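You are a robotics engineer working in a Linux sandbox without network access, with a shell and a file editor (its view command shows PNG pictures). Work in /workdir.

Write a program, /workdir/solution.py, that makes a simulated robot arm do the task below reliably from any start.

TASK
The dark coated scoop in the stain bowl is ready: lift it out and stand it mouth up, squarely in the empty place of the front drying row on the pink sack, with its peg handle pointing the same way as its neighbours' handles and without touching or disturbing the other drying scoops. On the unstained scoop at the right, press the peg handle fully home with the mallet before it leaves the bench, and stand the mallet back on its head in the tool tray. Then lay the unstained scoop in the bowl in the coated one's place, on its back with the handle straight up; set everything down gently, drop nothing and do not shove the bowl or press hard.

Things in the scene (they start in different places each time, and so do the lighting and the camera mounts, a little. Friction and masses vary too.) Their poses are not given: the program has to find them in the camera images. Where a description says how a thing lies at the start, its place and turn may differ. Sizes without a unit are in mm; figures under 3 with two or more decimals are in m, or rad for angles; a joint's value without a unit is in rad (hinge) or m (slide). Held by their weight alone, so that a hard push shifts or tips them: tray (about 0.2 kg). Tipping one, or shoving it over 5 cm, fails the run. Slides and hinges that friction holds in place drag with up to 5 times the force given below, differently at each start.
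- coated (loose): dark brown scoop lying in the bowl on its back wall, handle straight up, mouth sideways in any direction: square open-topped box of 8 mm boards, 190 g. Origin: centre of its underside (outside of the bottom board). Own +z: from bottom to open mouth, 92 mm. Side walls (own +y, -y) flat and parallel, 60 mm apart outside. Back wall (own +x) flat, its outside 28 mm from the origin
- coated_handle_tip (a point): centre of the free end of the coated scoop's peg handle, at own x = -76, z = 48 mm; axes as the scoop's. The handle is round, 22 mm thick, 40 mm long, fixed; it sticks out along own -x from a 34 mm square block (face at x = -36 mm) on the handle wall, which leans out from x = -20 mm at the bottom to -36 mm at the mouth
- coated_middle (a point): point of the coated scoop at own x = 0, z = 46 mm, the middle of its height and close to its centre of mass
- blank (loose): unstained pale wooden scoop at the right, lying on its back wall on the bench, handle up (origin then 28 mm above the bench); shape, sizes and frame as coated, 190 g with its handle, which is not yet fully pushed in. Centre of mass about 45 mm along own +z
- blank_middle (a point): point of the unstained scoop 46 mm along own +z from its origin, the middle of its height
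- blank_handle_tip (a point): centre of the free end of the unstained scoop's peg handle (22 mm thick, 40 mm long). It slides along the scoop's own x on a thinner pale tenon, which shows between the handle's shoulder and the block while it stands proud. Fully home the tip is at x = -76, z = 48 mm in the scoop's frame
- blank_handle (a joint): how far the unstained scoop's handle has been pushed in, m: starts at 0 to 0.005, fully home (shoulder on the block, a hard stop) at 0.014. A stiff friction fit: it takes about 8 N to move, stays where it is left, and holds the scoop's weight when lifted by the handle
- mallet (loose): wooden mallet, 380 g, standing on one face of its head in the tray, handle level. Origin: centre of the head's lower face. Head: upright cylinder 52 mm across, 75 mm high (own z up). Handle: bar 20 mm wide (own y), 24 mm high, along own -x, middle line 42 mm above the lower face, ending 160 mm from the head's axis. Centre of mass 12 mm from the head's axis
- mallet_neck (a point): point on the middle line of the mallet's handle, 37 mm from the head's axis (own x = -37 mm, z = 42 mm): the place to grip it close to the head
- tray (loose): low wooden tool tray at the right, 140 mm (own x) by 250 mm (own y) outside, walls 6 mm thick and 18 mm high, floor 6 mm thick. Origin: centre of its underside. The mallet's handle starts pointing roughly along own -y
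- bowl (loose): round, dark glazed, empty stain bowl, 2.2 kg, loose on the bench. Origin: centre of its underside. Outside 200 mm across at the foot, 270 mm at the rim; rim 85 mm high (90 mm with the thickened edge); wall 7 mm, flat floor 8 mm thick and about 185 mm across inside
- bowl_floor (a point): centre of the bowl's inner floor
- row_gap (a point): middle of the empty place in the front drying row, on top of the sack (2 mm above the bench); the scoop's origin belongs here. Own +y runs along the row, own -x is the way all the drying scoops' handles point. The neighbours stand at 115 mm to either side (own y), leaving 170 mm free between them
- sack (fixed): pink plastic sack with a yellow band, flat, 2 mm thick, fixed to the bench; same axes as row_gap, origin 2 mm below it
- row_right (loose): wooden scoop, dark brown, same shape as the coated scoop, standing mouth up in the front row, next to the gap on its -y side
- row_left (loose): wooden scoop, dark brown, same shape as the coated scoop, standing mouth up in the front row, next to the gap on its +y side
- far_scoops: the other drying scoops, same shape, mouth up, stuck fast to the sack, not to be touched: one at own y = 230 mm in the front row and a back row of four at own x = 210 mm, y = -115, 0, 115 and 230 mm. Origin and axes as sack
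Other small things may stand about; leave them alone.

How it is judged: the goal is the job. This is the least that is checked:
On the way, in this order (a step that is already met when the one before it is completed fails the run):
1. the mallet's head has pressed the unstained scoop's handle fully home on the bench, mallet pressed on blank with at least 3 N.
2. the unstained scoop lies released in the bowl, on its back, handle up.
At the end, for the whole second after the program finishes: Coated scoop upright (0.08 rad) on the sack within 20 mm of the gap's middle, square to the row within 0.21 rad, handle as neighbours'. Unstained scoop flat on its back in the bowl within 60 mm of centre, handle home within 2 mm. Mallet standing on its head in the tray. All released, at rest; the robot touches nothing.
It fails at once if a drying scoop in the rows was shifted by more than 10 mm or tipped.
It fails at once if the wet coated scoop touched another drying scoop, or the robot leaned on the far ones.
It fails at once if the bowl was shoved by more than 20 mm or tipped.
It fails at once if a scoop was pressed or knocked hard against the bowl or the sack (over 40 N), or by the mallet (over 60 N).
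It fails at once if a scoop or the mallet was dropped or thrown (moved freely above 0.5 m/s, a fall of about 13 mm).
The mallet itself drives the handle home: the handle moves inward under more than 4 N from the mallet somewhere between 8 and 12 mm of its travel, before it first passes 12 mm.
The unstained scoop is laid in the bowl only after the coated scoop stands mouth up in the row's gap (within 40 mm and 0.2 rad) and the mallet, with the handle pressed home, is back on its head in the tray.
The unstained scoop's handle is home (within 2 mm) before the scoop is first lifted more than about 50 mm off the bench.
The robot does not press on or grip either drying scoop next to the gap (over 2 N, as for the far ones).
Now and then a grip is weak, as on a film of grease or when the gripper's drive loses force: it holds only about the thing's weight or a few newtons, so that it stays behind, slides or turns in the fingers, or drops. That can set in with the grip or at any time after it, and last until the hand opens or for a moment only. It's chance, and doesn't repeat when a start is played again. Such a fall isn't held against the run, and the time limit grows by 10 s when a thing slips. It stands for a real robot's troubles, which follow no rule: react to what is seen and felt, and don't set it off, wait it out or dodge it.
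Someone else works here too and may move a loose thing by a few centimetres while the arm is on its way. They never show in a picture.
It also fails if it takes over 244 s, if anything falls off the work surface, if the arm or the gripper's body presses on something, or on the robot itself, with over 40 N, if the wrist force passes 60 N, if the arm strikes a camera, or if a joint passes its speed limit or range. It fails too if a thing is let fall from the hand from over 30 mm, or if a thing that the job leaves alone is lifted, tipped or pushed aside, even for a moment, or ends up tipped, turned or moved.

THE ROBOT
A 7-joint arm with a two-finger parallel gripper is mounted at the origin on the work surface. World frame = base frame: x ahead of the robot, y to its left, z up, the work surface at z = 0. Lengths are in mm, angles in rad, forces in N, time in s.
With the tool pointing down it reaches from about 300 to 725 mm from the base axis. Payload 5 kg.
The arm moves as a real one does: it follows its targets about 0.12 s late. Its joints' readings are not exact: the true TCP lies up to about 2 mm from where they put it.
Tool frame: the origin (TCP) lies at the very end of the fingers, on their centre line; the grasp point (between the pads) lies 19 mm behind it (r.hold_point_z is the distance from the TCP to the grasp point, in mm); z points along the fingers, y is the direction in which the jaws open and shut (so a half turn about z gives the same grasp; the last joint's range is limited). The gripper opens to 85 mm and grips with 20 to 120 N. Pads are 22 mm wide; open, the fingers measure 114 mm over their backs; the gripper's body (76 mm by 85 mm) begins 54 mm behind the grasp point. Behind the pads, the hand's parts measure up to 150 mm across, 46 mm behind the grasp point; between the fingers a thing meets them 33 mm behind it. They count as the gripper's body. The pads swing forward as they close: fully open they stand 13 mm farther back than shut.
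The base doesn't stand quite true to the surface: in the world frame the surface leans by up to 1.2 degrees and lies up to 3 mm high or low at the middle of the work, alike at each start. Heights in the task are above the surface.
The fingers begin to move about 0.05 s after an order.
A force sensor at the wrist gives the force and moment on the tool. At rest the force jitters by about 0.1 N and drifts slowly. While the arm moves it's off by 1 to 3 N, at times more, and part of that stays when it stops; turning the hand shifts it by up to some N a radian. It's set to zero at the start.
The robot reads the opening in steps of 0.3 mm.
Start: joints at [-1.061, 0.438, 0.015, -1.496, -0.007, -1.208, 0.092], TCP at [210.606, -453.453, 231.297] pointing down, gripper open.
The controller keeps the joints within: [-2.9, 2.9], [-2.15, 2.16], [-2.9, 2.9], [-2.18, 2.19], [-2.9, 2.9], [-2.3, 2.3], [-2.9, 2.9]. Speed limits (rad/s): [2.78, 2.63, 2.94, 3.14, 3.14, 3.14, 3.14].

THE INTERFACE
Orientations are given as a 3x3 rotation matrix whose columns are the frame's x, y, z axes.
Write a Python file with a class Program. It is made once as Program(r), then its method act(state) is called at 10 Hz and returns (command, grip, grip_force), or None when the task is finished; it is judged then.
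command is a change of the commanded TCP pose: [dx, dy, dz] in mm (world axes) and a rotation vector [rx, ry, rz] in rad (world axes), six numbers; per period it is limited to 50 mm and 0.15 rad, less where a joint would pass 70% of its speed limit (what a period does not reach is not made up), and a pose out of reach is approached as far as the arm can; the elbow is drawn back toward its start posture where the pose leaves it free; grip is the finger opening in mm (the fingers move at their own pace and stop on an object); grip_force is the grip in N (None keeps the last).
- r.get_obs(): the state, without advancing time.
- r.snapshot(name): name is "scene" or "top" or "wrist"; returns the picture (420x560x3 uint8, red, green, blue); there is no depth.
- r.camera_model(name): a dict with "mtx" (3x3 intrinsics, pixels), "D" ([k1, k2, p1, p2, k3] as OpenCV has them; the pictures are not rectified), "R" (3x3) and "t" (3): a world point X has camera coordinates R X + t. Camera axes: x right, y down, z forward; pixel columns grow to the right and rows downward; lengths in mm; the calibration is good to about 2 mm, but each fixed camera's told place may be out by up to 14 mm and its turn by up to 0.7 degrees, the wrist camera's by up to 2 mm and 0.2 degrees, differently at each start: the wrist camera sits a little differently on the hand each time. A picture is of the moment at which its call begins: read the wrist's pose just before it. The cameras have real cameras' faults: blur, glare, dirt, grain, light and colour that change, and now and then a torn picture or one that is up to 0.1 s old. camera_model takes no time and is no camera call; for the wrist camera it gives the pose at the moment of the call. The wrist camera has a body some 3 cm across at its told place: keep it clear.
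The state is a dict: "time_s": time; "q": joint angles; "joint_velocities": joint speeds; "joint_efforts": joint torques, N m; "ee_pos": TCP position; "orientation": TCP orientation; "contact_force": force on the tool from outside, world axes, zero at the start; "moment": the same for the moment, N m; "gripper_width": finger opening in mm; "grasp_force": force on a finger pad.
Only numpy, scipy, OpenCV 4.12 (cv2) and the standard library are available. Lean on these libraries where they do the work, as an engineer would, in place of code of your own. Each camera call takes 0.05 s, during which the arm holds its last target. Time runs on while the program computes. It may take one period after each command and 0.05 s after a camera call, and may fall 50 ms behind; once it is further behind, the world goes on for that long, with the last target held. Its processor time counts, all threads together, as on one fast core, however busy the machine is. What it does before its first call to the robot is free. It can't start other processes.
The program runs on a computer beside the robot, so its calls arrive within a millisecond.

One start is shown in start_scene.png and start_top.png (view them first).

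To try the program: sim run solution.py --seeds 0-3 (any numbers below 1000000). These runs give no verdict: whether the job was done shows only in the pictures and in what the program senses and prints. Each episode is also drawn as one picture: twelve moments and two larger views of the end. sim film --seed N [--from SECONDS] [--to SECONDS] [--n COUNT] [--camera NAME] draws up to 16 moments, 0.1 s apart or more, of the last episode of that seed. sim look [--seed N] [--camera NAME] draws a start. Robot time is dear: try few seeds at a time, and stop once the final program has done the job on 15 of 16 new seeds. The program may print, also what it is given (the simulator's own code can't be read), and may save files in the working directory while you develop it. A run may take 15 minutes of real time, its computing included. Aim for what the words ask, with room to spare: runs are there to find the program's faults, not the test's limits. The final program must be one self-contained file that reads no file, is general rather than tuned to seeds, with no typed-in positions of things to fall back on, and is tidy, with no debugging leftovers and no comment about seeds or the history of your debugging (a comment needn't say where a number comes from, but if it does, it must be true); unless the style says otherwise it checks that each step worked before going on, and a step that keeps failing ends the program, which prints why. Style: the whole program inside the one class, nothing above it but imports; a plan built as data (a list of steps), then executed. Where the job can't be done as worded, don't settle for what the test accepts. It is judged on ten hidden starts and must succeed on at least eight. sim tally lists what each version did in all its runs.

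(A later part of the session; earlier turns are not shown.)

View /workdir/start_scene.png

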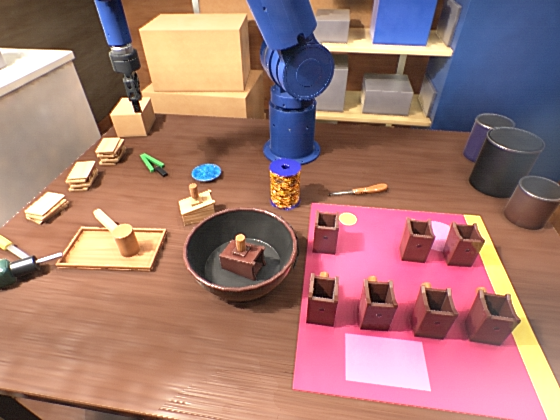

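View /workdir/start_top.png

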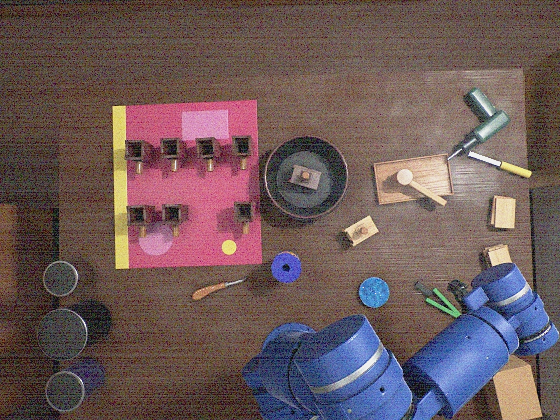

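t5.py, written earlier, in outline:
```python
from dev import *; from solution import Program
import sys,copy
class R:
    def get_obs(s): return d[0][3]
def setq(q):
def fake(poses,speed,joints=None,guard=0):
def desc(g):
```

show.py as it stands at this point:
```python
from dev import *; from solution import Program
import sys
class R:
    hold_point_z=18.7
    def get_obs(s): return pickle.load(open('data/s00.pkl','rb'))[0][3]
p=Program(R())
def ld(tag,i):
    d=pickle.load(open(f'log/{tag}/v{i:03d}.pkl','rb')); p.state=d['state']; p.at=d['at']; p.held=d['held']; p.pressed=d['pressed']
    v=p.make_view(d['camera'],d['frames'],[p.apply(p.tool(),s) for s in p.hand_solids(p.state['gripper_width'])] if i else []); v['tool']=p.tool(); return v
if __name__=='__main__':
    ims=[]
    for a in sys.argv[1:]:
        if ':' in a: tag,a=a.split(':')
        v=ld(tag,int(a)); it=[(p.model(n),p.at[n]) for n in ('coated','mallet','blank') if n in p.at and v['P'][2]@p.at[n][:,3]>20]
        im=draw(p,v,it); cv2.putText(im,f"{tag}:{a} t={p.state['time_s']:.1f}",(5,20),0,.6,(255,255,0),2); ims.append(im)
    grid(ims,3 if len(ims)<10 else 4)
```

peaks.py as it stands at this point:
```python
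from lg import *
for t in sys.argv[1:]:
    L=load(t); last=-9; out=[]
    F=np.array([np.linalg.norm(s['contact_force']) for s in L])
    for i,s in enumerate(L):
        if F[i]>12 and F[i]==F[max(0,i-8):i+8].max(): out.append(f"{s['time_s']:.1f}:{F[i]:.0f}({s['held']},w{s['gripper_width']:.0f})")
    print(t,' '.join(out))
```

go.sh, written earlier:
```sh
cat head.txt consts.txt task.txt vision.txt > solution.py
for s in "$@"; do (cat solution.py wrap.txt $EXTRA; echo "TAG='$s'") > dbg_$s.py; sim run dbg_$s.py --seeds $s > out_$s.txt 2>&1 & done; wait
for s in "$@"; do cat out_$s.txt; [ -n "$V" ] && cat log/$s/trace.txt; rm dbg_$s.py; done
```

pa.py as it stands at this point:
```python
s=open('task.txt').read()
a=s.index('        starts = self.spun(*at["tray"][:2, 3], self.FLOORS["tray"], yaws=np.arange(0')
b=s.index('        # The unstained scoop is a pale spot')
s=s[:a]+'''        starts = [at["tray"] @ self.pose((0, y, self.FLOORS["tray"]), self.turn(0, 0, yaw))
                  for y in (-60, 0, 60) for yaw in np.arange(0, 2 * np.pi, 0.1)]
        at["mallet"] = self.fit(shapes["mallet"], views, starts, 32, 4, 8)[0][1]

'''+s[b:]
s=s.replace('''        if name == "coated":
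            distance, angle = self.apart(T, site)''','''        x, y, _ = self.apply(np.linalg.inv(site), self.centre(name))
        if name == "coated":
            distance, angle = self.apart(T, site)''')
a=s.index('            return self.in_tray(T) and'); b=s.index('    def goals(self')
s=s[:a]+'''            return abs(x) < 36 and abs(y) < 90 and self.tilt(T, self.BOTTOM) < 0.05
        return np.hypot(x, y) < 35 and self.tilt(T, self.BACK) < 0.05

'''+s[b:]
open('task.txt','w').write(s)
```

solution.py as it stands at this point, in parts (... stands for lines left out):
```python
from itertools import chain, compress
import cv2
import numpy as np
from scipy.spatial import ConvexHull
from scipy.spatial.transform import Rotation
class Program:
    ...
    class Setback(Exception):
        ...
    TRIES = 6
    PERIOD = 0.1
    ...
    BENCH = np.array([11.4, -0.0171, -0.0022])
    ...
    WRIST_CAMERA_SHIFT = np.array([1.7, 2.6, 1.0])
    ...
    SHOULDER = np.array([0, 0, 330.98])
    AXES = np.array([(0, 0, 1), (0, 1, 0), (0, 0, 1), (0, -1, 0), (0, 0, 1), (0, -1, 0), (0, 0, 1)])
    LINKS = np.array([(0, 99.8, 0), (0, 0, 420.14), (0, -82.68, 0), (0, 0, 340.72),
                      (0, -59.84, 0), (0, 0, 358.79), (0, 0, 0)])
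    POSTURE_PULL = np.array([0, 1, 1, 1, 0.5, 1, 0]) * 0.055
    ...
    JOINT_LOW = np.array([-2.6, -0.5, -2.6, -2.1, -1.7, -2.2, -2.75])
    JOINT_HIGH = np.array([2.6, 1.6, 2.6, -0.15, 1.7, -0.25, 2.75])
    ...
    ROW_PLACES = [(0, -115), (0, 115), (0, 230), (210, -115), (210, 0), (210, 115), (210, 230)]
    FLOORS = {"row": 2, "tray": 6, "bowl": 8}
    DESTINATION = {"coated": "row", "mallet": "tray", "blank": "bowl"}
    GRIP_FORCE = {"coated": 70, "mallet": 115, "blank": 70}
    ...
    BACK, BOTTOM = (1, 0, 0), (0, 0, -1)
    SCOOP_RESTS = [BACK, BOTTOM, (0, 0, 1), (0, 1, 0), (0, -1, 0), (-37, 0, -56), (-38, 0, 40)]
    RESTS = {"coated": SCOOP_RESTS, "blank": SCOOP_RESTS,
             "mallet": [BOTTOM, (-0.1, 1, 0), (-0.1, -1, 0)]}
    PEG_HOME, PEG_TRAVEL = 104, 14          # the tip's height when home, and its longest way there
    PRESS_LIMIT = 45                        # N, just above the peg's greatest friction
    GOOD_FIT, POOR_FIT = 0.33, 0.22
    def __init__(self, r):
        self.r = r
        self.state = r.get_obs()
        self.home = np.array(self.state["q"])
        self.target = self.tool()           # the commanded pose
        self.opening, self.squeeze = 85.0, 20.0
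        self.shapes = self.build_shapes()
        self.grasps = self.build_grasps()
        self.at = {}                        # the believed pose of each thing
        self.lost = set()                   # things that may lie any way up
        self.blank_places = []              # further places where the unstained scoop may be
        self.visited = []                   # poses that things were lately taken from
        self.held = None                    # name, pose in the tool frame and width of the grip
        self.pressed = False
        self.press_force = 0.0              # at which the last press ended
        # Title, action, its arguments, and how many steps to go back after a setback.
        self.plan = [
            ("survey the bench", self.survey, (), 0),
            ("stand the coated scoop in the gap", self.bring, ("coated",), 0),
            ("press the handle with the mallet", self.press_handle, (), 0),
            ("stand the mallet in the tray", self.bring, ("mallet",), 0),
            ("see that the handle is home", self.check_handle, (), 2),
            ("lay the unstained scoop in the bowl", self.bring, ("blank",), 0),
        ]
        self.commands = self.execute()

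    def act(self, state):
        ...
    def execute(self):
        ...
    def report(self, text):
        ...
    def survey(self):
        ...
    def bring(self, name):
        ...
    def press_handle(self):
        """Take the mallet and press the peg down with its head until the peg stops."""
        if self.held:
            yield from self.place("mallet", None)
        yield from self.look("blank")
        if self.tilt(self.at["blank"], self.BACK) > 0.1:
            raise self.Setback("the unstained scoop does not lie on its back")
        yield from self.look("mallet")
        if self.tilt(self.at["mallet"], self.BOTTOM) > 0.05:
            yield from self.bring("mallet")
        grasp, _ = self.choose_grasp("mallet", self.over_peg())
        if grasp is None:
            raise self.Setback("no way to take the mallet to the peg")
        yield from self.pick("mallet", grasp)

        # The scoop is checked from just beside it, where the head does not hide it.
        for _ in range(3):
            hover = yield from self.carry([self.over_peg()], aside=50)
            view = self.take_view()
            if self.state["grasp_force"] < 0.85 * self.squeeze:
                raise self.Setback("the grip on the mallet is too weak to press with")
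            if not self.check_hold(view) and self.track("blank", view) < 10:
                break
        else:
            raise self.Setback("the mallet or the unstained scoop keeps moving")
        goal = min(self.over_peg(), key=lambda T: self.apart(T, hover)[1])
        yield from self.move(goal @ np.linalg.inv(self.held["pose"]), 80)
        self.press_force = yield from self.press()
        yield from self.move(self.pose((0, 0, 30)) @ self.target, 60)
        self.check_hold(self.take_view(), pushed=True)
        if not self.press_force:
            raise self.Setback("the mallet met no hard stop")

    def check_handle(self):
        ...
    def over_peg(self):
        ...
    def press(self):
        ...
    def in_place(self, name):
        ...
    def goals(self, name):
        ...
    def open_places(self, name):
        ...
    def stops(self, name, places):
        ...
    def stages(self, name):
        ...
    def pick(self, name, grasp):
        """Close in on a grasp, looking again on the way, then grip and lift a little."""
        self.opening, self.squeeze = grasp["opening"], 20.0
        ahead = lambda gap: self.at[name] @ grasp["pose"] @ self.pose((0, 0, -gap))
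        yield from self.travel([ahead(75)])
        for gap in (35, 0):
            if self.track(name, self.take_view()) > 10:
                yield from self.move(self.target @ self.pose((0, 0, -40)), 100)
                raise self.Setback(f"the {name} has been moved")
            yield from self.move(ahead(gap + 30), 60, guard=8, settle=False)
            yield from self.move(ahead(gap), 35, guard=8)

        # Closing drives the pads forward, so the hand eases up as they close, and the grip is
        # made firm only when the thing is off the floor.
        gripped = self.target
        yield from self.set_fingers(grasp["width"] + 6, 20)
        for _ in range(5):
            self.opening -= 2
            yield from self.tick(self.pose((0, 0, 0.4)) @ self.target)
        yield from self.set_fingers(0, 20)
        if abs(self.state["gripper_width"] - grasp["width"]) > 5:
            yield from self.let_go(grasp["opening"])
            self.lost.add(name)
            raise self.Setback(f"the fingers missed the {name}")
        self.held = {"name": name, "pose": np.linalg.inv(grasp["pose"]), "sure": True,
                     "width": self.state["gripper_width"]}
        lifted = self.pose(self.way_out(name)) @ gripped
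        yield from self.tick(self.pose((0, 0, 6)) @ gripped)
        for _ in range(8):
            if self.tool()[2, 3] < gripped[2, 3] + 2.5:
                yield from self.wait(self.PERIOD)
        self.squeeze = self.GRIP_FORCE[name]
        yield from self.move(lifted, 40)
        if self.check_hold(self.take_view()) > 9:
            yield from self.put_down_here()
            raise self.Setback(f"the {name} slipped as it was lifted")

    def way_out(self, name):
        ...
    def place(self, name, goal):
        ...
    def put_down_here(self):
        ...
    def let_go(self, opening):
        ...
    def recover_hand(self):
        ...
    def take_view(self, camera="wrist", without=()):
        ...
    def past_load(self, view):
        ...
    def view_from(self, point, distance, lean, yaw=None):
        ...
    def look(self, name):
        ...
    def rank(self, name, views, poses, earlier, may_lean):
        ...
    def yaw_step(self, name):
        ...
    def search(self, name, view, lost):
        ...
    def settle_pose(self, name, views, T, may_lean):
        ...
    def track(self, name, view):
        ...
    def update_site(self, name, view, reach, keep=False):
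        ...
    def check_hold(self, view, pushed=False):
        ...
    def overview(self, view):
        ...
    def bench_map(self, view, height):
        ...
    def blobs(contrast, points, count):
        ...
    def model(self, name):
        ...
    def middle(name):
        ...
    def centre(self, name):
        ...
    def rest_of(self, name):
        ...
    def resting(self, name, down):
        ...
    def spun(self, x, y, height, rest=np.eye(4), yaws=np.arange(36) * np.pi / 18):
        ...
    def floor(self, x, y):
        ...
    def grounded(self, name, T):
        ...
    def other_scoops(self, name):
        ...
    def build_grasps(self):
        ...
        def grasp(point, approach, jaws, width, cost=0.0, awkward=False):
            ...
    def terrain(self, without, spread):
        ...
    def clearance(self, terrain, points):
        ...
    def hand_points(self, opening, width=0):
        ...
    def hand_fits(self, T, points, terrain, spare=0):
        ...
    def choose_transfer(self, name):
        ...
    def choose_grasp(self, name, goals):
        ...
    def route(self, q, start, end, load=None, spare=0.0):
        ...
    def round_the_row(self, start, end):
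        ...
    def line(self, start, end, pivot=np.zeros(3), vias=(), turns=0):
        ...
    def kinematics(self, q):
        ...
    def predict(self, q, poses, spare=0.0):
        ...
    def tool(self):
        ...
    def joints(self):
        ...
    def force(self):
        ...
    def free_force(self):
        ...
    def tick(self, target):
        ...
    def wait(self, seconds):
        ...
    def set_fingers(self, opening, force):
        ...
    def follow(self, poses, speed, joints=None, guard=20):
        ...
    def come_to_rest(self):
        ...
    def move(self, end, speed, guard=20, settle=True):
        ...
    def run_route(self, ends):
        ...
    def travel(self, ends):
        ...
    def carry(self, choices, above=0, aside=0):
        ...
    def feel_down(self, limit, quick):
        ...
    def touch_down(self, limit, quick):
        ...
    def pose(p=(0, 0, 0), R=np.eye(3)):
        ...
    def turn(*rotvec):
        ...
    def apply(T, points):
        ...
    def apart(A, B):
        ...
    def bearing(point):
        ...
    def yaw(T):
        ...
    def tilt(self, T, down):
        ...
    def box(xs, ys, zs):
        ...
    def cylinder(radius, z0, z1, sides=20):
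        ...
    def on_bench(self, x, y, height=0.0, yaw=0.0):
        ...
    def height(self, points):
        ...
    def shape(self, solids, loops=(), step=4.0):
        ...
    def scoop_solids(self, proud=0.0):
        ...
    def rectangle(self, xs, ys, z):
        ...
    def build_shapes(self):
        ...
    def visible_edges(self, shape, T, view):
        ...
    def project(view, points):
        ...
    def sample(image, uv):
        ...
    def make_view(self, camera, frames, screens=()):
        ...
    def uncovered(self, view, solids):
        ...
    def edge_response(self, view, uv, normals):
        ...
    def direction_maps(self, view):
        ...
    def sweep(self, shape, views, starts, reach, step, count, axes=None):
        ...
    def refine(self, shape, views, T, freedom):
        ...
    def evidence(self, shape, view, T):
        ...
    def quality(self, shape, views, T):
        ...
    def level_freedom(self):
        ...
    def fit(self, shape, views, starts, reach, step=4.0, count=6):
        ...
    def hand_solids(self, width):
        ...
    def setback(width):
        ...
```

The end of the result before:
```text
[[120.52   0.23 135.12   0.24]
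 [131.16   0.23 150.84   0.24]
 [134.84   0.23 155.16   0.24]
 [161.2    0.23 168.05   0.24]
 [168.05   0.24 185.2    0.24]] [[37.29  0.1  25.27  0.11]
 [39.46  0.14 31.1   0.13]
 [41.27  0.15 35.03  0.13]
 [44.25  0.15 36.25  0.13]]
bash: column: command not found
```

```bash
cd /workdir && export OMP_NUM_THREADS=1 && cat o0.txt o20.txt o40.txt o60.txt | awk '{printf "%s %s %s | ", $1,$2,$6} NR%8==0{print ""}'; grep -E "^(49|27|32|38) " o*0.txt
cat > t15.py <<'E'
import t5; from t5 import *
A=sum([pickle.load(open(f'data/ats{b}.pkl','rb')) for b in (0,20,40,60)],[])
for k in range(20+int(sys.argv[1]),80,4):
    res=[]
    for yaw in np.arange(3)*2*np.pi/3+k*.37:
        p.at=copy.deepcopy(A[k]); p.held=None; setq(p.home)
        p.at['coated']=p.on_bench(*(p.at['bowl'][:2,3]+np.random.uniform(-10,10,2)),8,yaw)@p.resting('coated',p.BACK)
        try:
            x,y,_=p.apply(p.at['row'],(50,0,0)); run(p.view_from(p.on_bench(x,y,50)[:3,3],210,0,p.yaw(p.at['row'])))
            res.append(transfer('coated'))
        except p.Setback as e: res.append('FAIL '+str(e)+str(p.joints()))
    p.held=None
    try:
        run(p.view_from(p.centre('blank'),125,.3));run(p.view_from(p.centre('mallet'),125,.3))
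        g,goal=p.choose_grasp('mallet',p.over_peg()); res.append(f"mallet {g and g['cost']} {p.yaw(p.at['mallet']):.1f}")
        if g:
            take=p.at['mallet']@g['pose']; run(p.travel([take@p.pose((0,0,-75))])); run(p.move(take,1)); run(p.move(p.pose((0,0,14))@take,1))
            p.held=dict(name='mallet',pose=np.linalg.inv(g['pose']),width=g['width'],sure=True)
            p.put_down_here=lambda:iter(())
            run(p.carry([p.over_peg()],aside=50)); p.at['mallet']=p.target@p.held['pose']; res.append(f"q7 {p.joints()[6]:.1f}")
            run(p.carry([p.goals('mallet')],above=20)); p.at['mallet']=p.grounded('mallet',p.target@p.held['pose']); p.held=None; res.append(str(p.in_place('mallet')))
        res.append(transfer('blank'))
    except p.Setback as e: res.append('FAIL '+str(e)+str(p.joints()))
    print(k,A[k]['bowl'][:2,3].round(),' | '.join(res),flush=True)
E
for i in 0 1 2 3; do python3 t15.py $i > o$i.txt 2>&1 & done; wait; cat o0.txt o1.txt o2.txt o3.txt | sort -n
```

```text
0 3.2 0.6] | 1 2.7 0.64] | 2 3.1 0.5] | 3 3.3 0.62] | 4 3.3 0.56] | 5 3.0 0.54] | 6 3.1 0.61] | 7 2.7 0.59] | 
8 3.2 0.56] | 9 3.3 0.42] | 10 3.3 0.6] | 11 3.1 0.54] | 12 3.2 0.53] | 13 3.2 0.56] | 14 3.3 0.55] | 15 3.3 0.42] | 
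16 3.1 0.49] | 17 2.9 0.64] | 18 3.1 0.58] | 19 3.0 0.43] | 20 1.8 0.58] | 21 1.8 0.6] | 22 2.0 0.59] | 23 2.8 0.54] | 
24 2.8 0.57] | 25 3.0 0.58] | 26 2.9 0.56] | 27 3.1 0.61] | 28 3.0 0.61] | 29 3.2 0.59] | 30 3.0 0.59] | 31 3.0 0.57] | 
32 3.0 0.54] | 33 3.0 0.49] | 34 3.0 0.54] | 35 2.9 0.6] | 36 3.2 0.53] | 37 3.1 0.51] | 38 2.6 0.65] | 39 3.1 0.59] | 
40 2.4 0.52] | 41 2.4 0.52] | 42 3.1 0.55] | 43 3.0 0.6] | 44 3.0 0.49] | 45 3.0 0.53] | 46 3.3 0.57] | 47 2.9 0.53] | 
48 3.1 0.47] | 49 3.3 0.34] | 50 2.8 0.57] | 51 3.1 0.59] | 52 3.1 0.54] | 53 2.6 0.51] | 54 3.2 0.56] | 55 3.4 0.56] | 
56 2.5 0.49] | 57 2.3 0.54] | 58 2.7 0.57] | 59 3.0 0.59] | 60 3.2 0.6] | 61 2.6 0.59] | 62 2.6 0.64] | 63 2.5 0.64] | 
64 3.0 0.53] | 65 2.8 0.56] | 66 3.3 0.63] | 67 2.7 0.49] | 68 3.0 0.6] | 69 3.1 0.64] | 70 2.8 0.55] | 71 3.1 0.63] | 
72 3.1 0.54] | 73 3.2 0.49] | 74 2.9 0.61] | 75 3.4 0.61] | 76 3.3 0.5] | 77 3.0 0.59] | 78 3.2 0.61] | 79 3.2 0.49] | 
o20.txt:27 3.1 [0.35, 0.56, 0.65, 0.61] [0.42, 0.28, 0.19] [ 2.86 47.72] -0.47 0.0 [ 436.48 -348.71]
o20.txt:32 3.0 [0.36, 0.62, 0.57, 0.54] [0.43, 0.25, 0.24] [-15.94  63.76] -2.59 0.04 [ 376.95 -238.07]
o20.txt:38 2.6 [0.35, 0.7, 0.67, 0.65] [0.46, 0.3, 0.2] [-16.6   30.95] -1.12 -0.07 [ 396.07 -197.38]
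o40.txt:49 3.3 [0.34, 0.64, 0.61, 0.34] [0.52, 0.26, 0.25] [ 38.36 -37.94] 2.06 0.08 [ 521.94 -219.11]
20 [ 619. -100.] w35(0.3) w90(0.0)  | p-0(0.2) w40(0.3) w90(0.1)  | p-0(0.3) w35(0.3) w90(0.1)  | mallet 0 1.8 | q7 -2.3 | True | p-0(0.1) 
21 [508. -21.] w35(0.3) w90(0.1)  | p-0(0.3) w40(0.3) w90(0.1)  | w35(0.3) w90(0.1)  | mallet 0 1.9 | q7 -2.6 | True | p-0(0.1) 
22 [656. -43.] w40(0.3) w90(0.1)  | w45(0.3) w90(0.1)  | p-0(0.3) w35(0.3) w90(0.1)  | mallet 0 1.6 | q7 -2.0 | True | p-0(0.1) 
23 [645. -68.] w40(0.4) w90(0.1)  | w35(0.2) w90(0.0)  | p-0(0.2) w40(0.2) w90(0.0)  | mallet 0 1.1 | q7 -1.4 | True | p-0(0.1) 
24 [656.  27.] p-0(0.3) w40(0.2) w90(0.1)  | w35(0.2) w90(0.1)  | p-0(0.3) w35(0.2) w90(0.1)  | mallet 0 1.5 | q7 -1.8 | True | p-0(0.1) 
25 [606.  17.] p-0(0.3) w40(0.4) w90(0.1)  | w35(0.4) w90(0.1)  | p-0(0.3) w40(0.3) w90(0.1)  | mallet 0 1.4 | q7 -2.0 | True | p-0(0.1) 
26 [607.   4.] p-0(0.3) w40(0.3) w90(0.1)  | p-0(0.3) w40(0.3) w90(0.1)  | w35(0.3) w90(0.1)  | mallet 0 1.6 | q7 -1.9 | True | p-0(0.1) 
27 [483.  38.] p-0(0.3) w40(0.3) w90(0.1)  | w35(0.3) w90(0.1)  | w40(0.3) w90(0.1)  | mallet 0 -0.5 | q7 -1.7 | True | p-0(0.1) 
28 [627.   5.] w35(0.3) w90(0.1)  | p-0(0.3) w40(0.3) w90(0.1)  | w40(0.3) w90(0.1)  | mallet 0 1.7 | q7 -1.8 | True | p-0(0.1) 
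29 [554.  16.] w35(0.3) w90(0.1)  | p-0(0.4) w40(0.4) w90(0.1)  | w35(0.3) w90(0.1)  | mallet 0 1.6 | q7 -2.0 | True | p-0(0.1) 
30 [635.  -2.] w35(0.3) w90(0.1)  | p-0(0.3) w35(0.3) w90(0.1)  | p-0(0.4) w35(0.4) w90(0.1)  | mallet 0 1.0 | q7 -1.8 | True | p-0(0.1) 
31 [656.  51.] p-0(0.3) w35(0.3) w90(0.1)  | p-0(0.3) w40(0.3) w90(0.1)  | p-0(0.3) w40(0.3) w90(0.1)  | mallet 0 1.5 | q7 -1.9 | True | p-0(0.1) 
32 [ 632. -121.] p-0(0.3) w35(0.3) w90(0.1)  | w35(0.3) w90(0.1)  | w35(0.3) w90(0.1)  | mallet 0 -2.6 | q7 -2.3 | True | p-0(0.1) 
33 [613. -22.] p-0(0.3) w35(0.3) w90(0.1)  | w40(0.3) w90(0.1)  | w40(0.2) w90(0.0)  | mallet 0 1.6 | q7 -2.1 | True | p-0(0.1) 
34 [570.  26.] p-0(0.3) w35(0.3) w90(0.1)  | w40(0.3) w90(0.1)  | w35(0.3) w90(0.1)  | mallet 0 1.4 | q7 -2.1 | True | p-0(0.1) 
35 [490.  11.] w35(0.3) w90(0.1)  | p-0(0.3) w40(0.3) w90(0.1)  | p-0(0.3) w40(0.3) w90(0.1)  | mallet 0 2.1 | q7 -2.3 | True | p-0(0.1) 
36 [499.  -2.] w35(0.2) w90(0.0)  | p-0(0.2) w40(0.2) w90(0.1)  | w35(0.2) w90(0.0)  | mallet 0 0.8 | q7 -1.4 | True | p-0(0.1) 
37 [544.   8.] w35(0.3) w90(0.1)  | p-0(0.3) w40(0.3) w90(0.1)  | p-0(0.3) w40(0.2) w90(0.1)  | mallet 0 1.5 | q7 -2.1 | True | p-0(0.1) 
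38 [450.  23.] w40(0.3) w90(0.1)  | p-0(0.3) w40(0.4) w90(0.1)  | w35(0.3) w90(0.1)  | mallet 0 -1.2 | q7 -1.5 | True | p-0(0.1) 
39 [478. -10.] w40(0.4) w90(0.1)  | p-0(0.4) w40(0.4) w90(0.1)  | w35(0.3) w90(0.1)  | mallet 0 1.5 | q7 -1.8 | True | p-0(0.1) 
40 [465.  52.] w45(0.2) w90(0.0)  | w35(0.2) w90(0.1)  | w35(0.3) w90(0.1)  | mallet 0 1.5 | q7 -2.1 | True | p-0(0.1) 
41 [470. -39.] p-0(0.3) w40(0.3) w90(0.1)  | w40(0.2) w90(0.1)  | w35(0.2) w90(0.1)  | mallet 0 1.4 | q7 -2.1 | True | p-0(0.1) 
42 [630.  -5.] p-0(0.2) w35(0.3) w90(0.1)  | p-0(0.3) w40(0.2) w90(0.0)  | p-0(0.3) w35(0.3) w90(0.1)  | mallet 0 1.5 | q7 -2.2 | True | p-0(0.1) 
43 [ 598. -122.] w35(0.3) w90(0.1)  | p-0(0.3) w40(0.3) w90(0.1)  | w40(0.3) w90(0.1)  | mallet 0 1.5 | q7 -2.1 | True | p-0(0.1) 
44 [620. -85.] w40(0.3) w90(0.1)  | p-0(0.3) w35(0.3) w90(0.1)  | w35(0.2) w90(0.0)  | mallet 0 0.6 | q7 -1.5 | True | p-0(0.1) 
45 [487.   3.] p-0(0.3) w40(0.3) w90(0.1)  | p-0(0.4) w40(0.3) w90(0.1)  | w35(0.4) w90(0.1)  | mallet 0 0.7 | q7 -1.7 | True | p-0(0.1) 
46 [487.  -7.] w40(0.3) w90(0.1)  | w35(0.3) w90(0.1)  | p-0(0.4) w40(0.4) w90(0.1)  | mallet 0 1.7 | q7 -1.8 | True | p-0(0.1) 
47 [603. -17.] w35(0.3) w90(0.1)  | p-0(0.3) w35(0.3) w90(0.1)  | p-0(0.4) w35(0.4) w90(0.1)  | mallet 0 1.8 | q7 -2.4 | True | p-0(0.1) 
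48 [572. -78.] p-0(0.3) w35(0.3) w90(0.1)  | w35(0.3) w90(0.1)  | p-0(0.4) w40(0.3) w90(0.1)  | mallet 0.35 1.7 | q7 -2.0 | True | p-0(0.1) 
49 [638. -23.] p-0(0.3) w35(0.3) w90(0.1)  | w35(0.2) w90(0.0)  | p-0(0.2) w40(0.2) w90(0.1)  | mallet 3.0 2.1 | q7 1.5 | True | p-0(0.1) 
50 [585. -82.] p-0(0.3) w35(0.3) w90(0.1)  | w35(0.2) w90(0.1)  | w35(0.3) w90(0.0)  | mallet 0 2.4 | q7 -2.6 | True | p-0(0.1) 
51 [461.  10.] w35(0.3) w90(0.1)  | w40(0.3) w90(0.1)  | w40(0.3) w90(0.1)  | mallet 0 1.9 | q7 -2.3 | True | p-0(0.1) 
52 [610.  64.] p-0(0.3) w35(0.3) w90(0.1)  | w35(0.3) w90(0.1)  | w40(0.3) w90(0.1)  | mallet 0 1.7 | q7 -1.8 | True | p-0(0.1) 
53 [663. -64.] p-0(0.3) w40(0.3) w90(0.1)  | p-0(0.3) w40(0.7) w90(0.1)  | p-0(0.3) w40(0.3) w90(0.1)  | mallet 0 1.7 | q7 -2.4 | True | p-0(0.1) 
54 [514. -35.] w35(0.3) w90(0.1)  | p-0(0.3) w40(0.3) w90(0.1)  | w35(0.3) w90(0.1)  | mallet 0 1.4 | q7 -1.9 | True | p-0(0.1) 
55 [603. -74.] w40(0.4) w90(0.1)  | w35(0.3) w90(0.1)  | p-0(0.4) w40(0.3) w90(0.1)  | mallet 0 1.8 | q7 -2.2 | True | p-0(0.1) 
56 [553. -14.] w35(0.3) w90(0.1)  | w45(0.3) w90(0.1)  | p-0(0.4) w35(0.3) w90(0.1)  | mallet 0 1.7 | q7 -2.0 | True | p-0(0.1) 
57 [546.  37.] w40(0.3) w90(0.1)  | w35(0.3) w90(0.1)  | p-0(0.3) w40(0.3) w90(0.1)  | mallet 0 1.6 | q7 -1.9 | True | p-0(0.1) 
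58 [440.  14.] p-0(0.3) w40(0.3) w90(0.1)  | w45(0.3) w90(0.1)  | w35(0.3) w90(0.1)  | mallet 0 1.6 | q7 -1.9 | True | p-0(0.1) 
59 [647.  -6.] p-0(0.3) w40(0.3) w90(0.1)  | p-0(0.3) w40(0.3) w90(0.1)  | p-0(0.3) w40(0.3) w90(0.1)  | mallet 0 1.7 | q7 -2.0 | True | p-0(0.1) 
60 [634. -39.] p-0(0.3) w40(0.3) w90(0.1)  | p-0(0.3) w35(0.3) w90(0.1)  | w35(0.3) w90(0.1)  | mallet 0 1.5 | q7 -1.9 | True | p-0(0.1) 
61 [473.  38.] p-0(0.3) w40(0.3) w90(0.1)  | p-0(0.4) w40(0.3) w90(0.1)  | w35(0.3) w90(0.1)  | mallet 0 1.7 | q7 -1.9 | True | p-0(0.1) 
62 [578.  -3.] w40(0.3) w90(0.1)  | p-0(0.3) w35(0.4) w90(0.1)  | w40(0.3) w90(0.1)  | mallet 0 1.4 | q7 -2.1 | True | p-0(0.1) 
63 [570.   5.] w40(0.4) w90(0.1)  | p-0(0.3) w35(0.3) w90(0.1)  | w35(0.3) w90(0.1)  | mallet 0 2.0 | q7 -2.5 | True | p-0(0.1) 
64 [647. -21.] w35(0.2) w90(0.1)  | p-0(0.3) w35(0.3) w90(0.1)  | p-0(0.4) w35(0.2) w90(0.0)  | mallet 0 0.4 | q7 -1.7 | True | p-0(0.1) 
65 [ 564. -119.] p-0(0.3) w40(0.3) w90(0.1)  | w35(0.3) w90(0.1)  | p-0(0.3) w40(0.3) w90(0.1)  | mallet 0 1.7 | q7 -2.1 | True | p-0(0.1) 
66 [530.  -2.] w35(0.3) w90(0.1)  | w35(0.3) w90(0.1)  | p-0(0.3) w40(0.3) w90(0.1)  | mallet 0 -2.5 | q7 -2.2 | True | p-0(0.1) 
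67 [618.  12.] p-0(0.3) w40(0.3) w90(0.1)  | w40(0.2) w90(0.0)  | w40(0.2) w90(0.0)  | mallet 0 1.4 | q7 -1.8 | True | p-0(0.1) 
68 [652. -70.] p-0(0.2) w40(0.2) w90(0.1)  | w40(0.3) w90(0.1)  | w35(0.3) w90(0.1)  | mallet 0 0.1 | q7 -1.6 | True | p-0(0.1) 
69 [576.  21.] p-0(0.3) w35(0.3) w90(0.1)  | p-0(0.5) w35(0.3) w90(0.1)  | w35(0.4) w90(0.1)  | mallet 0 1.3 | q7 -2.1 | True | p-0(0.1) 
70 [454. -39.] w35(0.3) w90(0.1)  | p-0(0.3) w40(0.4) w90(0.1)  | w35(0.3) w90(0.1)  | mallet 0 1.3 | q7 -1.9 | True | p-0(0.1) 
71 [610. -91.] w35(0.2) w90(0.0)  | p-0(0.3) w40(0.3) w90(0.1)  | p-0(0.3) w40(0.3) w90(0.0)  | mallet 0 1.6 | q7 -2.1 | True | p-0(0.1) 
72 [ 464. -129.] w35(0.3) w90(0.0)  | p-0(0.2) w40(0.2) w90(0.1)  | w35(0.2) w90(0.1)  | mallet 0 1.6 | q7 -2.0 | True | p-0(0.1) 
73 [ 548. -169.] w40(0.3) w90(0.1)  | w35(0.3) w90(0.1)  | p-0(0.4) w35(0.3) w90(0.1)  | mallet 0 1.7 | q7 -2.4 | True | p-0(0.1) 
74 [441.  -0.] p-0(0.4) w40(0.3) w90(0.1)  | w40(0.3) w90(0.1)  | w35(0.3) w90(0.1)  | mallet 0 1.5 | q7 -2.0 | True | p-0(0.1) 
75 [648. -57.] p-0(0.3) w35(0.2) w90(0.0)  | w35(0.2) w90(0.0)  | p-0(0.2) w35(0.2) w90(0.0)  | mallet 0 1.6 | q7 -2.1 | True | p-0(0.1) 
76 [641. -47.] p-0(0.3) w35(0.5) w90(0.1)  | p-0(0.3) w35(0.3) w90(0.1)  | p-0(0.3) w35(0.3) w90(0.1)  | mallet 0 -0.4 | q7 -1.4 | True | p-0(0.1) 
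77 [518. -42.] p-0(0.4) w40(0.4) w90(0.1)  | w35(0.3) w90(0.1)  | w35(0.3) w90(0.1)  | mallet 0 0.2 | q7 -1.9 | True | p-0(0.1) 
78 [559.  -2.] p-0(0.3) w40(0.4) w90(0.1)  | p-0(0.3) w35(0.3) w90(0.0)  | w40(0.2) w90(0.1)  | mallet 0 2.1 | q7 -2.3 | True | p-0(0.1) 
79 [571.  33.] w35(0.2) w90(0.0)  | p-0(0.2) w40(0.3) w90(0.1)  | w45(0.3) w90(0.1)  | mallet 0 1.7 | q7 -2.0 | True | p-0(0.1)
```

```bash
cd /workdir && export OMP_NUM_THREADS=1 && cat > t16.py <<'E'
from show import *
ims=[]
for tag,i in (('104',9),('104',10),('104',11),('105',17),('105',18)):
    v=ld(tag,i); n='coated' if tag=='104' else 'mallet'
    T=v['tool']@p.held['pose'] if p.held else p.at[n]
    ims.append(draw(p,v,[(p.model(n),T)]))
d=pickle.load(open('data/s49.pkl','rb')); ims.append(cv2.resize(d[0][2][130:235,340:480,::-1],(560,420)))
grid(ims,3)
E
python3 t16.py
```

View /workdir/m.png

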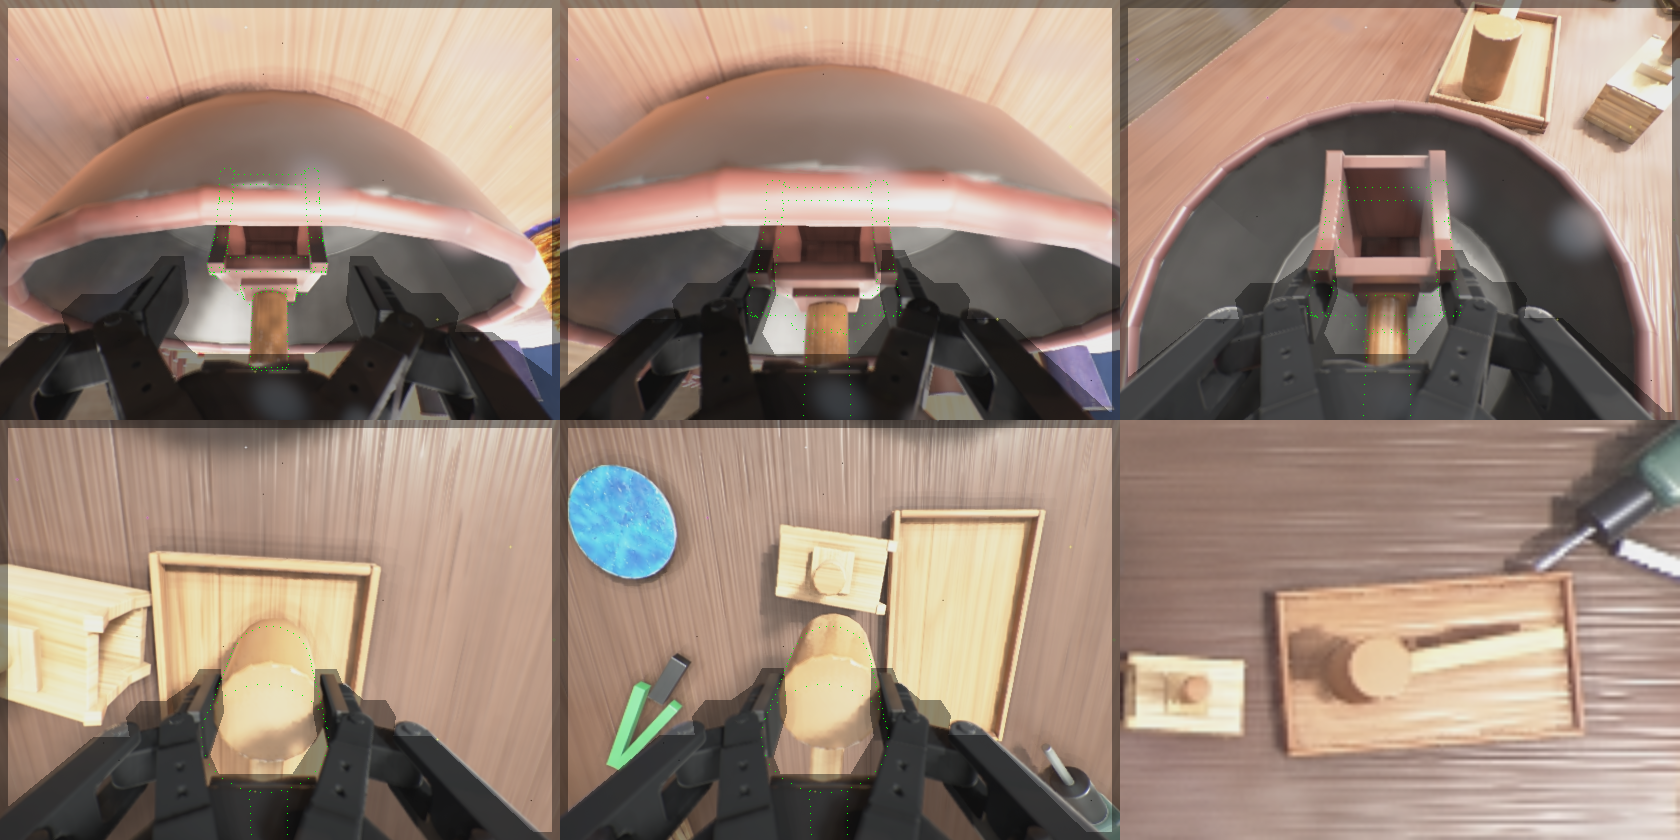

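```bash
cd /workdir && export OMP_NUM_THREADS=1 && cat > pa.py <<'E'
s=open('task.txt').read()
s=s.replace('''        if self.check_hold(self.take_view()) > 9:
            yield from self.put_down_here()
            raise self.Setback(f"the {name} slipped as it was lifted")
''','''        if self.check_hold(self.take_view()) > 9 or self.grip_is_weak():
            yield from self.put_down_here()
            raise self.Setback(f"the grip on the {name} did not hold firm as it was lifted")

    def grip_is_weak(self):
        return self.state["grasp_force"] < 0.8 * self.squeeze
''')
s=s.replace('if self.state["grasp_force"] < 0.85 * self.squeeze:','if self.grip_is_weak():')
s=s.replace('''        at["mallet"] = self.fit(shapes["mallet"], views, starts, 32, 4, 8)[0][1]
''','''        quality, at["mallet"] = self.fit(shapes["mallet"], views, starts, 32, 4, 8)[0]
        if quality < self.GOOD_FIT + 0.07:
            self.lost.add("mallet")
''')
open('task.txt','w').write(s)
c=open('consts.txt').read()
c=c.replace('self.lost = set()                   # things that may lie any way up','self.lost = set()                   # things that may lie farther off and any way up')
open('consts.txt','w').write(c)
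E
python3 pa.py; bash go.sh 104 329 307 312; python3 peaks.py 104 329 307 312
```

```text
seed 104: ran (152.85 s, 12.35 s of it while the program computed)
  peaks (forces smoothed over 0.04 s; joint_speed as a share of its limit): {'wrist_N': 19.28, 'joint_speed': 0.47}
  printed:
       6.8 s  done: survey the bench
      35.0 s  the coated has slipped by 13 mm and 0.23 rad
      39.4 s  setback (stand the coated scoop in the gap): the grip on the coated did not hold firm as it was lifted
      57.6 s  the coated has slipped by 19 mm and 0.35 rad
      90.3 s  done: stand the coated scoop in the gap
     117.9 s  the peg went in 9.3 mm and stopped at 22 N
     118.9 s  done: press the handle with the mallet
     129.0 s  done: stand the mallet in the tray
     131.3 s  done: see that the handle is home
     151.2 s  done: lay the unstained scoop in the bowl
seed 104 drawn, picture: /workdir/pics/film_112_104.png
1 run
seed 329: ran (181.64 s, 11.44 s of it while the program computed)
  peaks (forces smoothed over 0.04 s; joint_speed as a share of its limit): {'wrist_N': 20.82, 'joint_speed': 0.46}
  printed:
       6.2 s  done: survey the bench
      34.2 s  the coated has slipped by 11 mm and 0.15 rad
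      36.7 s  setback (stand the coated scoop in the gap): the grip on the coated did not hold firm as it was lifted
      51.4 s  the coated has slipped by 12 mm and 0.29 rad
      55.8 s  setback (stand the coated scoop in the gap): the grip on the coated did not hold firm as it was lifted
      88.5 s  the coated has slipped by 15 mm and 0.00 rad
      91.5 s  the coated has slipped by 9 mm and 0.01 rad
      93.0 s  setback (stand the coated scoop in the gap): the grip on the coated did not hold firm as it was lifted
     117.5 s  done: stand the coated scoop in the gap
     145.9 s  the peg went in 12.3 mm and stopped at 23 N
     146.8 s  done: press the handle with the mallet
     156.7 s  done: stand the mallet in the tray
     159.6 s  done: see that the handle is home
     180.1 s  done: lay the unstained scoop in the bowl
seed 329 drawn, picture: /workdir/pics/film_113_329.png
1 run
seed 307: ran (111.4 s, 4.25 s of it while the program computed)
  peaks (forces smoothed over 0.04 s; joint_speed as a share of its limit): {'wrist_N': 20.34, 'joint_speed': 0.46}
  printed:
       6.1 s  done: survey the bench
      49.6 s  done: stand the coated scoop in the gap
      77.7 s  the peg went in 13.5 mm and stopped at 24 N
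      78.8 s  done: press the handle with the mallet
      88.5 s  done: stand the mallet in the tray
      90.7 s  done: see that the handle is home
     109.8 s  done: lay the unstained scoop in the bowl
seed 307 drawn, picture: /workdir/pics/film_111_307.png
1 run
seed 312: ran (216.12 s, 16.37 s of it while the program computed)
  peaks (forces smoothed over 0.04 s; joint_speed as a share of its limit): {'wrist_N': 21.25, 'joint_speed': 0.42}; upsets: ['blank was moved 31 mm at 42.4 s']
  printed:
       6.5 s  done: survey the bench
      65.5 s  done: stand the coated scoop in the gap
      97.9 s  the peg went in 11.7 mm and stopped at 25 N
      98.8 s  done: press the handle with the mallet
     110.1 s  done: stand the mallet in the tray
     112.8 s  done: see that the handle is home
     121.3 s  the blank has slipped by 9 mm and 0.18 rad
     125.6 s  setback (lay the unstained scoop in the bowl): the grip on the blank did not hold firm as it was lifted
     138.1 s  the blank has slipped by 5 mm and 0.19 rad
     143.3 s  setback (lay the unstained scoop in the bowl): the grip on the blank did not hold firm as it was lifted
     156.1 s  the blank has slipped by 5 mm and 0.19 rad
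     161.4 s  setback (lay the unstained scoop in the bowl): the grip on the blank did not hold firm as it was lifted
     174.6 s  the blank has slipped by 5 mm and 0.19 rad
     179.8 s  setback (lay the unstained scoop in the bowl): the grip on the blank did not hold firm as it was lifted
     192.4 s  the blank has slipped by 9 mm and 0.18 rad
     196.8 s  setback (lay the unstained scoop in the bowl): the grip on the blank did not hold firm as it was lifted
     209.5 s  the blank has slipped by 5 mm and 0.18 rad
     214.8 s  giving up, could not lay the unstained scoop in the bowl: the grip on the blank did not hold firm as it was lifted
seed 312 drawn, picture: /workdir/pics/film_114_312.png
1 run
104 23.8:15(coated,w20) 77.5:13(coated,w60) 118.0:19(mallet,w50)
329 35.2:13(coated,w59) 105.0:12(coated,w60) 145.9:21(mallet,w50)
307 47.1:13(coated,w59) 77.7:20(mallet,w50)
312 97.8:21(mallet,w50)
```

```bash
cd /workdir && export OMP_NUM_THREADS=1 && sed -n '/see that/,$p' log/312/trace.txt | head -40; echo; head -45 log/329/trace.txt; echo; head -32 log/104/trace.txt
```

```text
 112.8 [27] done: see that the handle is home
 114.3 [28] look blank views 1 q 0.54 rival 0.28 at [ 365.5 -224.7   33.6] down [ 1.   -0.   -0.02]
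 114.3 [28] pick blank w22 -0
 116.1 [29] track blank 1.2 [0.47, 0.47, 0.27, 0.46]
 117.8 [30] track blank 0.3 [0.44, 0.44, 0.44, 0.21]
 121.3 [31] the blank has slipped by 9 mm and 0.18 rad
 121.3 [31] hold 11.081380296242466 [-0.6  0.5  1.5] q 0.36 w 20.2 f 68
 124.2 [31] touch after 8.1 low -9.6 F -1.2
 124.2 [32] hold 0.0 [ 0.6  0.2 -1.7] q 0.53 w 20.2 f 68
 125.6 [32] setback (lay the unstained scoop in the bowl): the grip on the blank did not hold firm as it was lifted
 130.1 [34] look blank views 2 q 0.47 rival 0.26 at [ 369.1 -228.1   33.6] down [ 1.   -0.   -0.02]
 130.1 [34] pick blank w22 -0
 133.0 [35] track blank 2.2 [0.46, 0.46, 0.27, 0.45]
 134.7 [36] track blank 0.4 [0.43, 0.43, 0.43, 0.43]
 138.1 [37] the blank has slipped by 5 mm and 0.19 rad
 138.1 [37] hold 11.189244328273562 [-0.5  0.4  1.8] q 0.35 w 20.2 f 68
 141.8 [37] touch after 10.5 low -7.6 F -1.6
 141.8 [38] hold 0.0 [0.  0.2 1.1] q 0.49 w 20.2 f 68
 143.3 [38] setback (lay the unstained scoop in the bowl): the grip on the blank did not hold firm as it was lifted
 147.7 [40] look blank views 2 q 0.47 rival 0.29 at [ 370.1 -228.6   33.6] down [ 1.   -0.   -0.02]
 147.7 [40] pick blank w22 -0
 150.8 [41] track blank 2.2 [0.45, 0.45, 0.28, 0.44]
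 152.6 [42] track blank 0.4 [0.44, 0.44, 0.44, 0.44]
 156.1 [43] the blank has slipped by 5 mm and 0.19 rad
 156.1 [43] hold 11.240229462159101 [-0.5  0.3  1.9] q 0.35 w 20.2 f 68
 159.9 [43] touch after 10.8 low -7.6 F -1.4
 159.9 [44] hold 0.0 [-0.   0.3  1.3] q 0.50 w 20.2 f 68
 161.4 [44] setback (lay the unstained scoop in the bowl): the grip on the blank did not hold firm as it was lifted
 166.6 [46] look blank views 2 q 0.47 rival 0.29 at [ 371.2 -229.1   33.6] down [ 1.   -0.   -0.02]
 166.6 [46] pick blank w22 -0
 169.4 [47] track blank 1.8 [0.46, 0.46, 0.28, 0.45]
 171.1 [48] track blank 0.0 [0.45, 0.45, 0.44, 0.45]
 174.6 [49] the blank has slipped by 5 mm and 0.19 rad
 174.6 [49] hold 11.230492310484344 [-0.9  0.4  2.1] q 0.34 w 20.2 f 68
 178.3 [49] touch after 10.5 low -7.5 F -1.6
 178.3 [50] hold 0.0 [0.  0.3 1.2] q 0.50 w 20.2 f 68
 179.8 [50] setback (lay the unstained scoop in the bowl): the grip on the blank did not hold firm as it was lifted
 184.3 [52] look blank views 2 q 0.47 rival 0.29 at [ 372.3 -229.8   33.5] down [ 1.   -0.   -0.02]
 184.3 [52] pick blank w22 -0
 187.2 [53] track blank 1.6 [0.47, 0.47, 0.46, 0.47]

   6.2 [1] site row [0.35, 0.23, 0.19, 0.12] moved [20.29  0.  ]
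   6.2 [1] done: survey the bench
   9.0 [2] site bowl [0.45, 0.08, 0.07, 0.07] moved [23.19  0.  ]
   9.0 [2] look coated views 1 q 0.53 rival 0.37 at [600.7 -66.2  37.3] down [ 1.   -0.   -0.02] err [344.03   3.05]
   9.0 [2] pick coated w22 -0
  10.4 [3] track coated 0.9 [0.46, 0.46, 0.46, 0.46]
  12.1 [4] track coated 1.4 [0.51, 0.51, 0.51, 0.51]
  15.6 [5] hold 0.0 [0.9 0.3 1.9] q 0.40 w 20.2 f 68
  18.3 [6] hold 0.0 [2.2 0.2 1. ] q 0.48 w 20.2 f 68
  22.3 [6] touch after 20.6 low 8.4 F 6.6
  25.1 [7] site bowl [0.44, 0.1, 0.07, 0.44] moved [1.33 0.  ]
  25.1 [7] look coated views 1 q 0.59 rival 0.31 at [605.  -64.6  37.2] down [ 1.    0.01 -0.01] err [311.03   2.7 ]
  25.1 [7] pick coated w60 40
  28.3 [8] track coated 2.5 [0.48, 0.48, 0.46, 0.47]
  30.5 [9] track coated 0.2 [0.49, 0.49, 0.48, 0.48]
  34.2 [10] the coated has slipped by 11 mm and 0.15 rad
  34.2 [10] hold 11.236813735314763 [-3.1  0.7  3.8] q 0.36 w 59.1 f 76
  35.1 [10] touch after 2.1 low 5.4 F 10.2
  36.7 [10] setback (stand the coated scoop in the gap): the grip on the coated did not hold firm as it was lifted
  39.7 [11] site bowl [0.43, 0.09, 0.06, 0.43] moved [0.17 0.  ]
  39.7 [11] look coated views 1 q 0.61 rival 0.33 at [599.6 -71.8  37.3] down [ 1.    0.01 -0.01] err [314.47   2.7 ]
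  39.7 [11] pick coated w60 35
  45.2 [12] track coated 5.1 [0.46, 0.47, 0.25, 0.26]
  47.4 [13] track coated 0.8 [0.33, 0.33, 0.22, 0.21]
  51.4 [14] the coated has slipped by 12 mm and 0.29 rad
  51.4 [14] hold 17.64728156128196 [-1.   0.5  2.8] q 0.29 w 58.9 f 79
  54.3 [14] touch after 8.1 low -9.0 F -1.6
  54.3 [15] hold 0.0 [ 0.5  0.8 -0.6] q 0.25 w 58.9 f 79
  55.8 [15] setback (stand the coated scoop in the gap): the grip on the coated did not hold firm as it was lifted
  57.9 [16] site bowl [0.4, 0.12, 0.08, 0.39] moved [4.34 0.  ]
  61.2 [17] look coated views 2 q 0.45 rival 0.33 at [596.1 -74.8  37.4] down [ 1.    0.01 -0.01] err [315.34   2.7 ]
  61.2 [17] pick coated w60 35
  65.6 [18] track coated 1.6 [0.46, 0.45, 0.27, 0.21]
  67.3 [19] track coated 0.9 [0.33, 0.33, 0.2, 0.22]
  70.7 [20] hold 0.0 [0.7 0.4 2.1] q 0.30 w 59.1 f 79
  74.6 [21] hold 0.0 [1.3 0.7 0.6] q 0.46 w 59.1 f 79
  78.0 [21] touch after 18.5 low 10.4 F 4.2
  82.0 [22] site bowl [0.37, 0.09, 0.09, 0.37] moved [0.82 0.  ]
  82.0 [22] look coated views 1 q 0.64 rival 0.47 at [599.1 -69.8  55.3] down [-0.    0.02 -1.  ] err [325.77   1.71]
  82.0 [22] pick coated w60 90
  83.3 [23] track coated 1.5 [0.54, 0.54, 0.28, 0.22]
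  85.0 [24] track coated 0.7 [0.57, 0.57, 0.23, 0.24]
  88.5 [25] the coated has slipped by 15 mm and 0.00 rad
  88.5 [25] hold 14.92670612665072 [-0.6  0.4  7.7] q 0.30 w 59.9 f 9
  91.5 [25] touch after 8.1 low -0.3 F 0.8

   6.8 [1] site row [0.42, 0.42, 0.32, 0.15] moved [1.96e+01 1.00e-02]
   6.8 [1] done: survey the bench
   9.5 [2] site bowl [0.53, 0.09, 0.06, 0.18] moved [18.07  0.  ]
   9.5 [2] look coated views 1 q 0.51 rival 0.43 at [583.  -28.9  37.5] down [1.   0.01 0.01] err [360.45   1.64]
   9.5 [2] pick coated w22 -0
  11.4 [3] track coated 1.9 [0.43, 0.43, 0.42, 0.44]
  13.0 [4] track coated 0.5 [0.42, 0.42, 0.33, 0.37]
  16.6 [5] hold 0.0 [ 1.4 -0.8  2. ] q 0.39 w 20.2 f 68
  19.4 [6] hold 0.0 [ 2.6 -0.3  0.7] q 0.46 w 20.2 f 68
  23.5 [6] touch after 20.6 low 8.6 F 5.3
  26.3 [7] site bowl [0.5, 0.1, 0.1, 0.5] moved [0.34 0.  ]
  26.3 [7] look coated views 1 q 0.50 rival 0.38 at [585.7 -29.7  37.5] down [ 1.    0.02 -0.  ] err [340.68   2.02]
  26.3 [7] pick coated w60 40
  29.2 [8] track coated 1.1 [0.42, 0.41, 0.29, 0.21]
  31.4 [9] track coated 0.2 [0.35, 0.35, 0.24, 0.22]
  35.0 [10] the coated has slipped by 13 mm and 0.23 rad
  35.0 [10] hold 13.508061338545744 [-2.  -0.1 -0.9] q 0.16 w 59.1 f 62
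  37.9 [10] touch after 8.1 low -4.9 F -0.1
  37.9 [11] hold 0.0 [-0.2 -0.  -1.2] q 0.21 w 59.4 f 55
  39.4 [11] setback (stand the coated scoop in the gap): the grip on the coated did not hold firm as it was lifted
  41.4 [12] site bowl [0.53, 0.11, 0.07, 0.53] moved [0.35 0.  ]
  44.6 [13] look coated views 2 q 0.53 rival 0.43 at [586.4 -34.6  37.5] down [ 1.    0.02 -0.  ] err [345.63   2.02]
  44.6 [13] pick coated w60 35
  48.9 [14] track coated 1.1 [0.51, 0.51, 0.3, 0.28]
  50.6 [15] track coated 0.4 [0.44, 0.44, 0.27, 0.25]
  54.1 [16] hold 0.0 [ 0.4 -0.9  1.8] q 0.41 w 59.1 f 79
  57.6 [17] the coated has slipped by 19 mm and 0.35 rad
  57.6 [17] hold 20.763130691462447 [ 3.2 -0.5 -3.7] q 0.39 w 58.9 f 77
  59.4 [18] hold 0.0 [-0.  -0.1 -0.3] q 0.57 w 58.9 f 77
  62.9 [18] touch after 19.1 low 10.0 F 6.0
  66.4 [19] site bowl [0.49, 0.1, 0.09, 0.49] moved [0.34 0.  ]
  69.8 [20] look coated views 2 q 0.56 rival 0.43 at [581.7 -25.2  55.5] down [ 0.    0.02 -1.  ] err [380.73   1.07]
```

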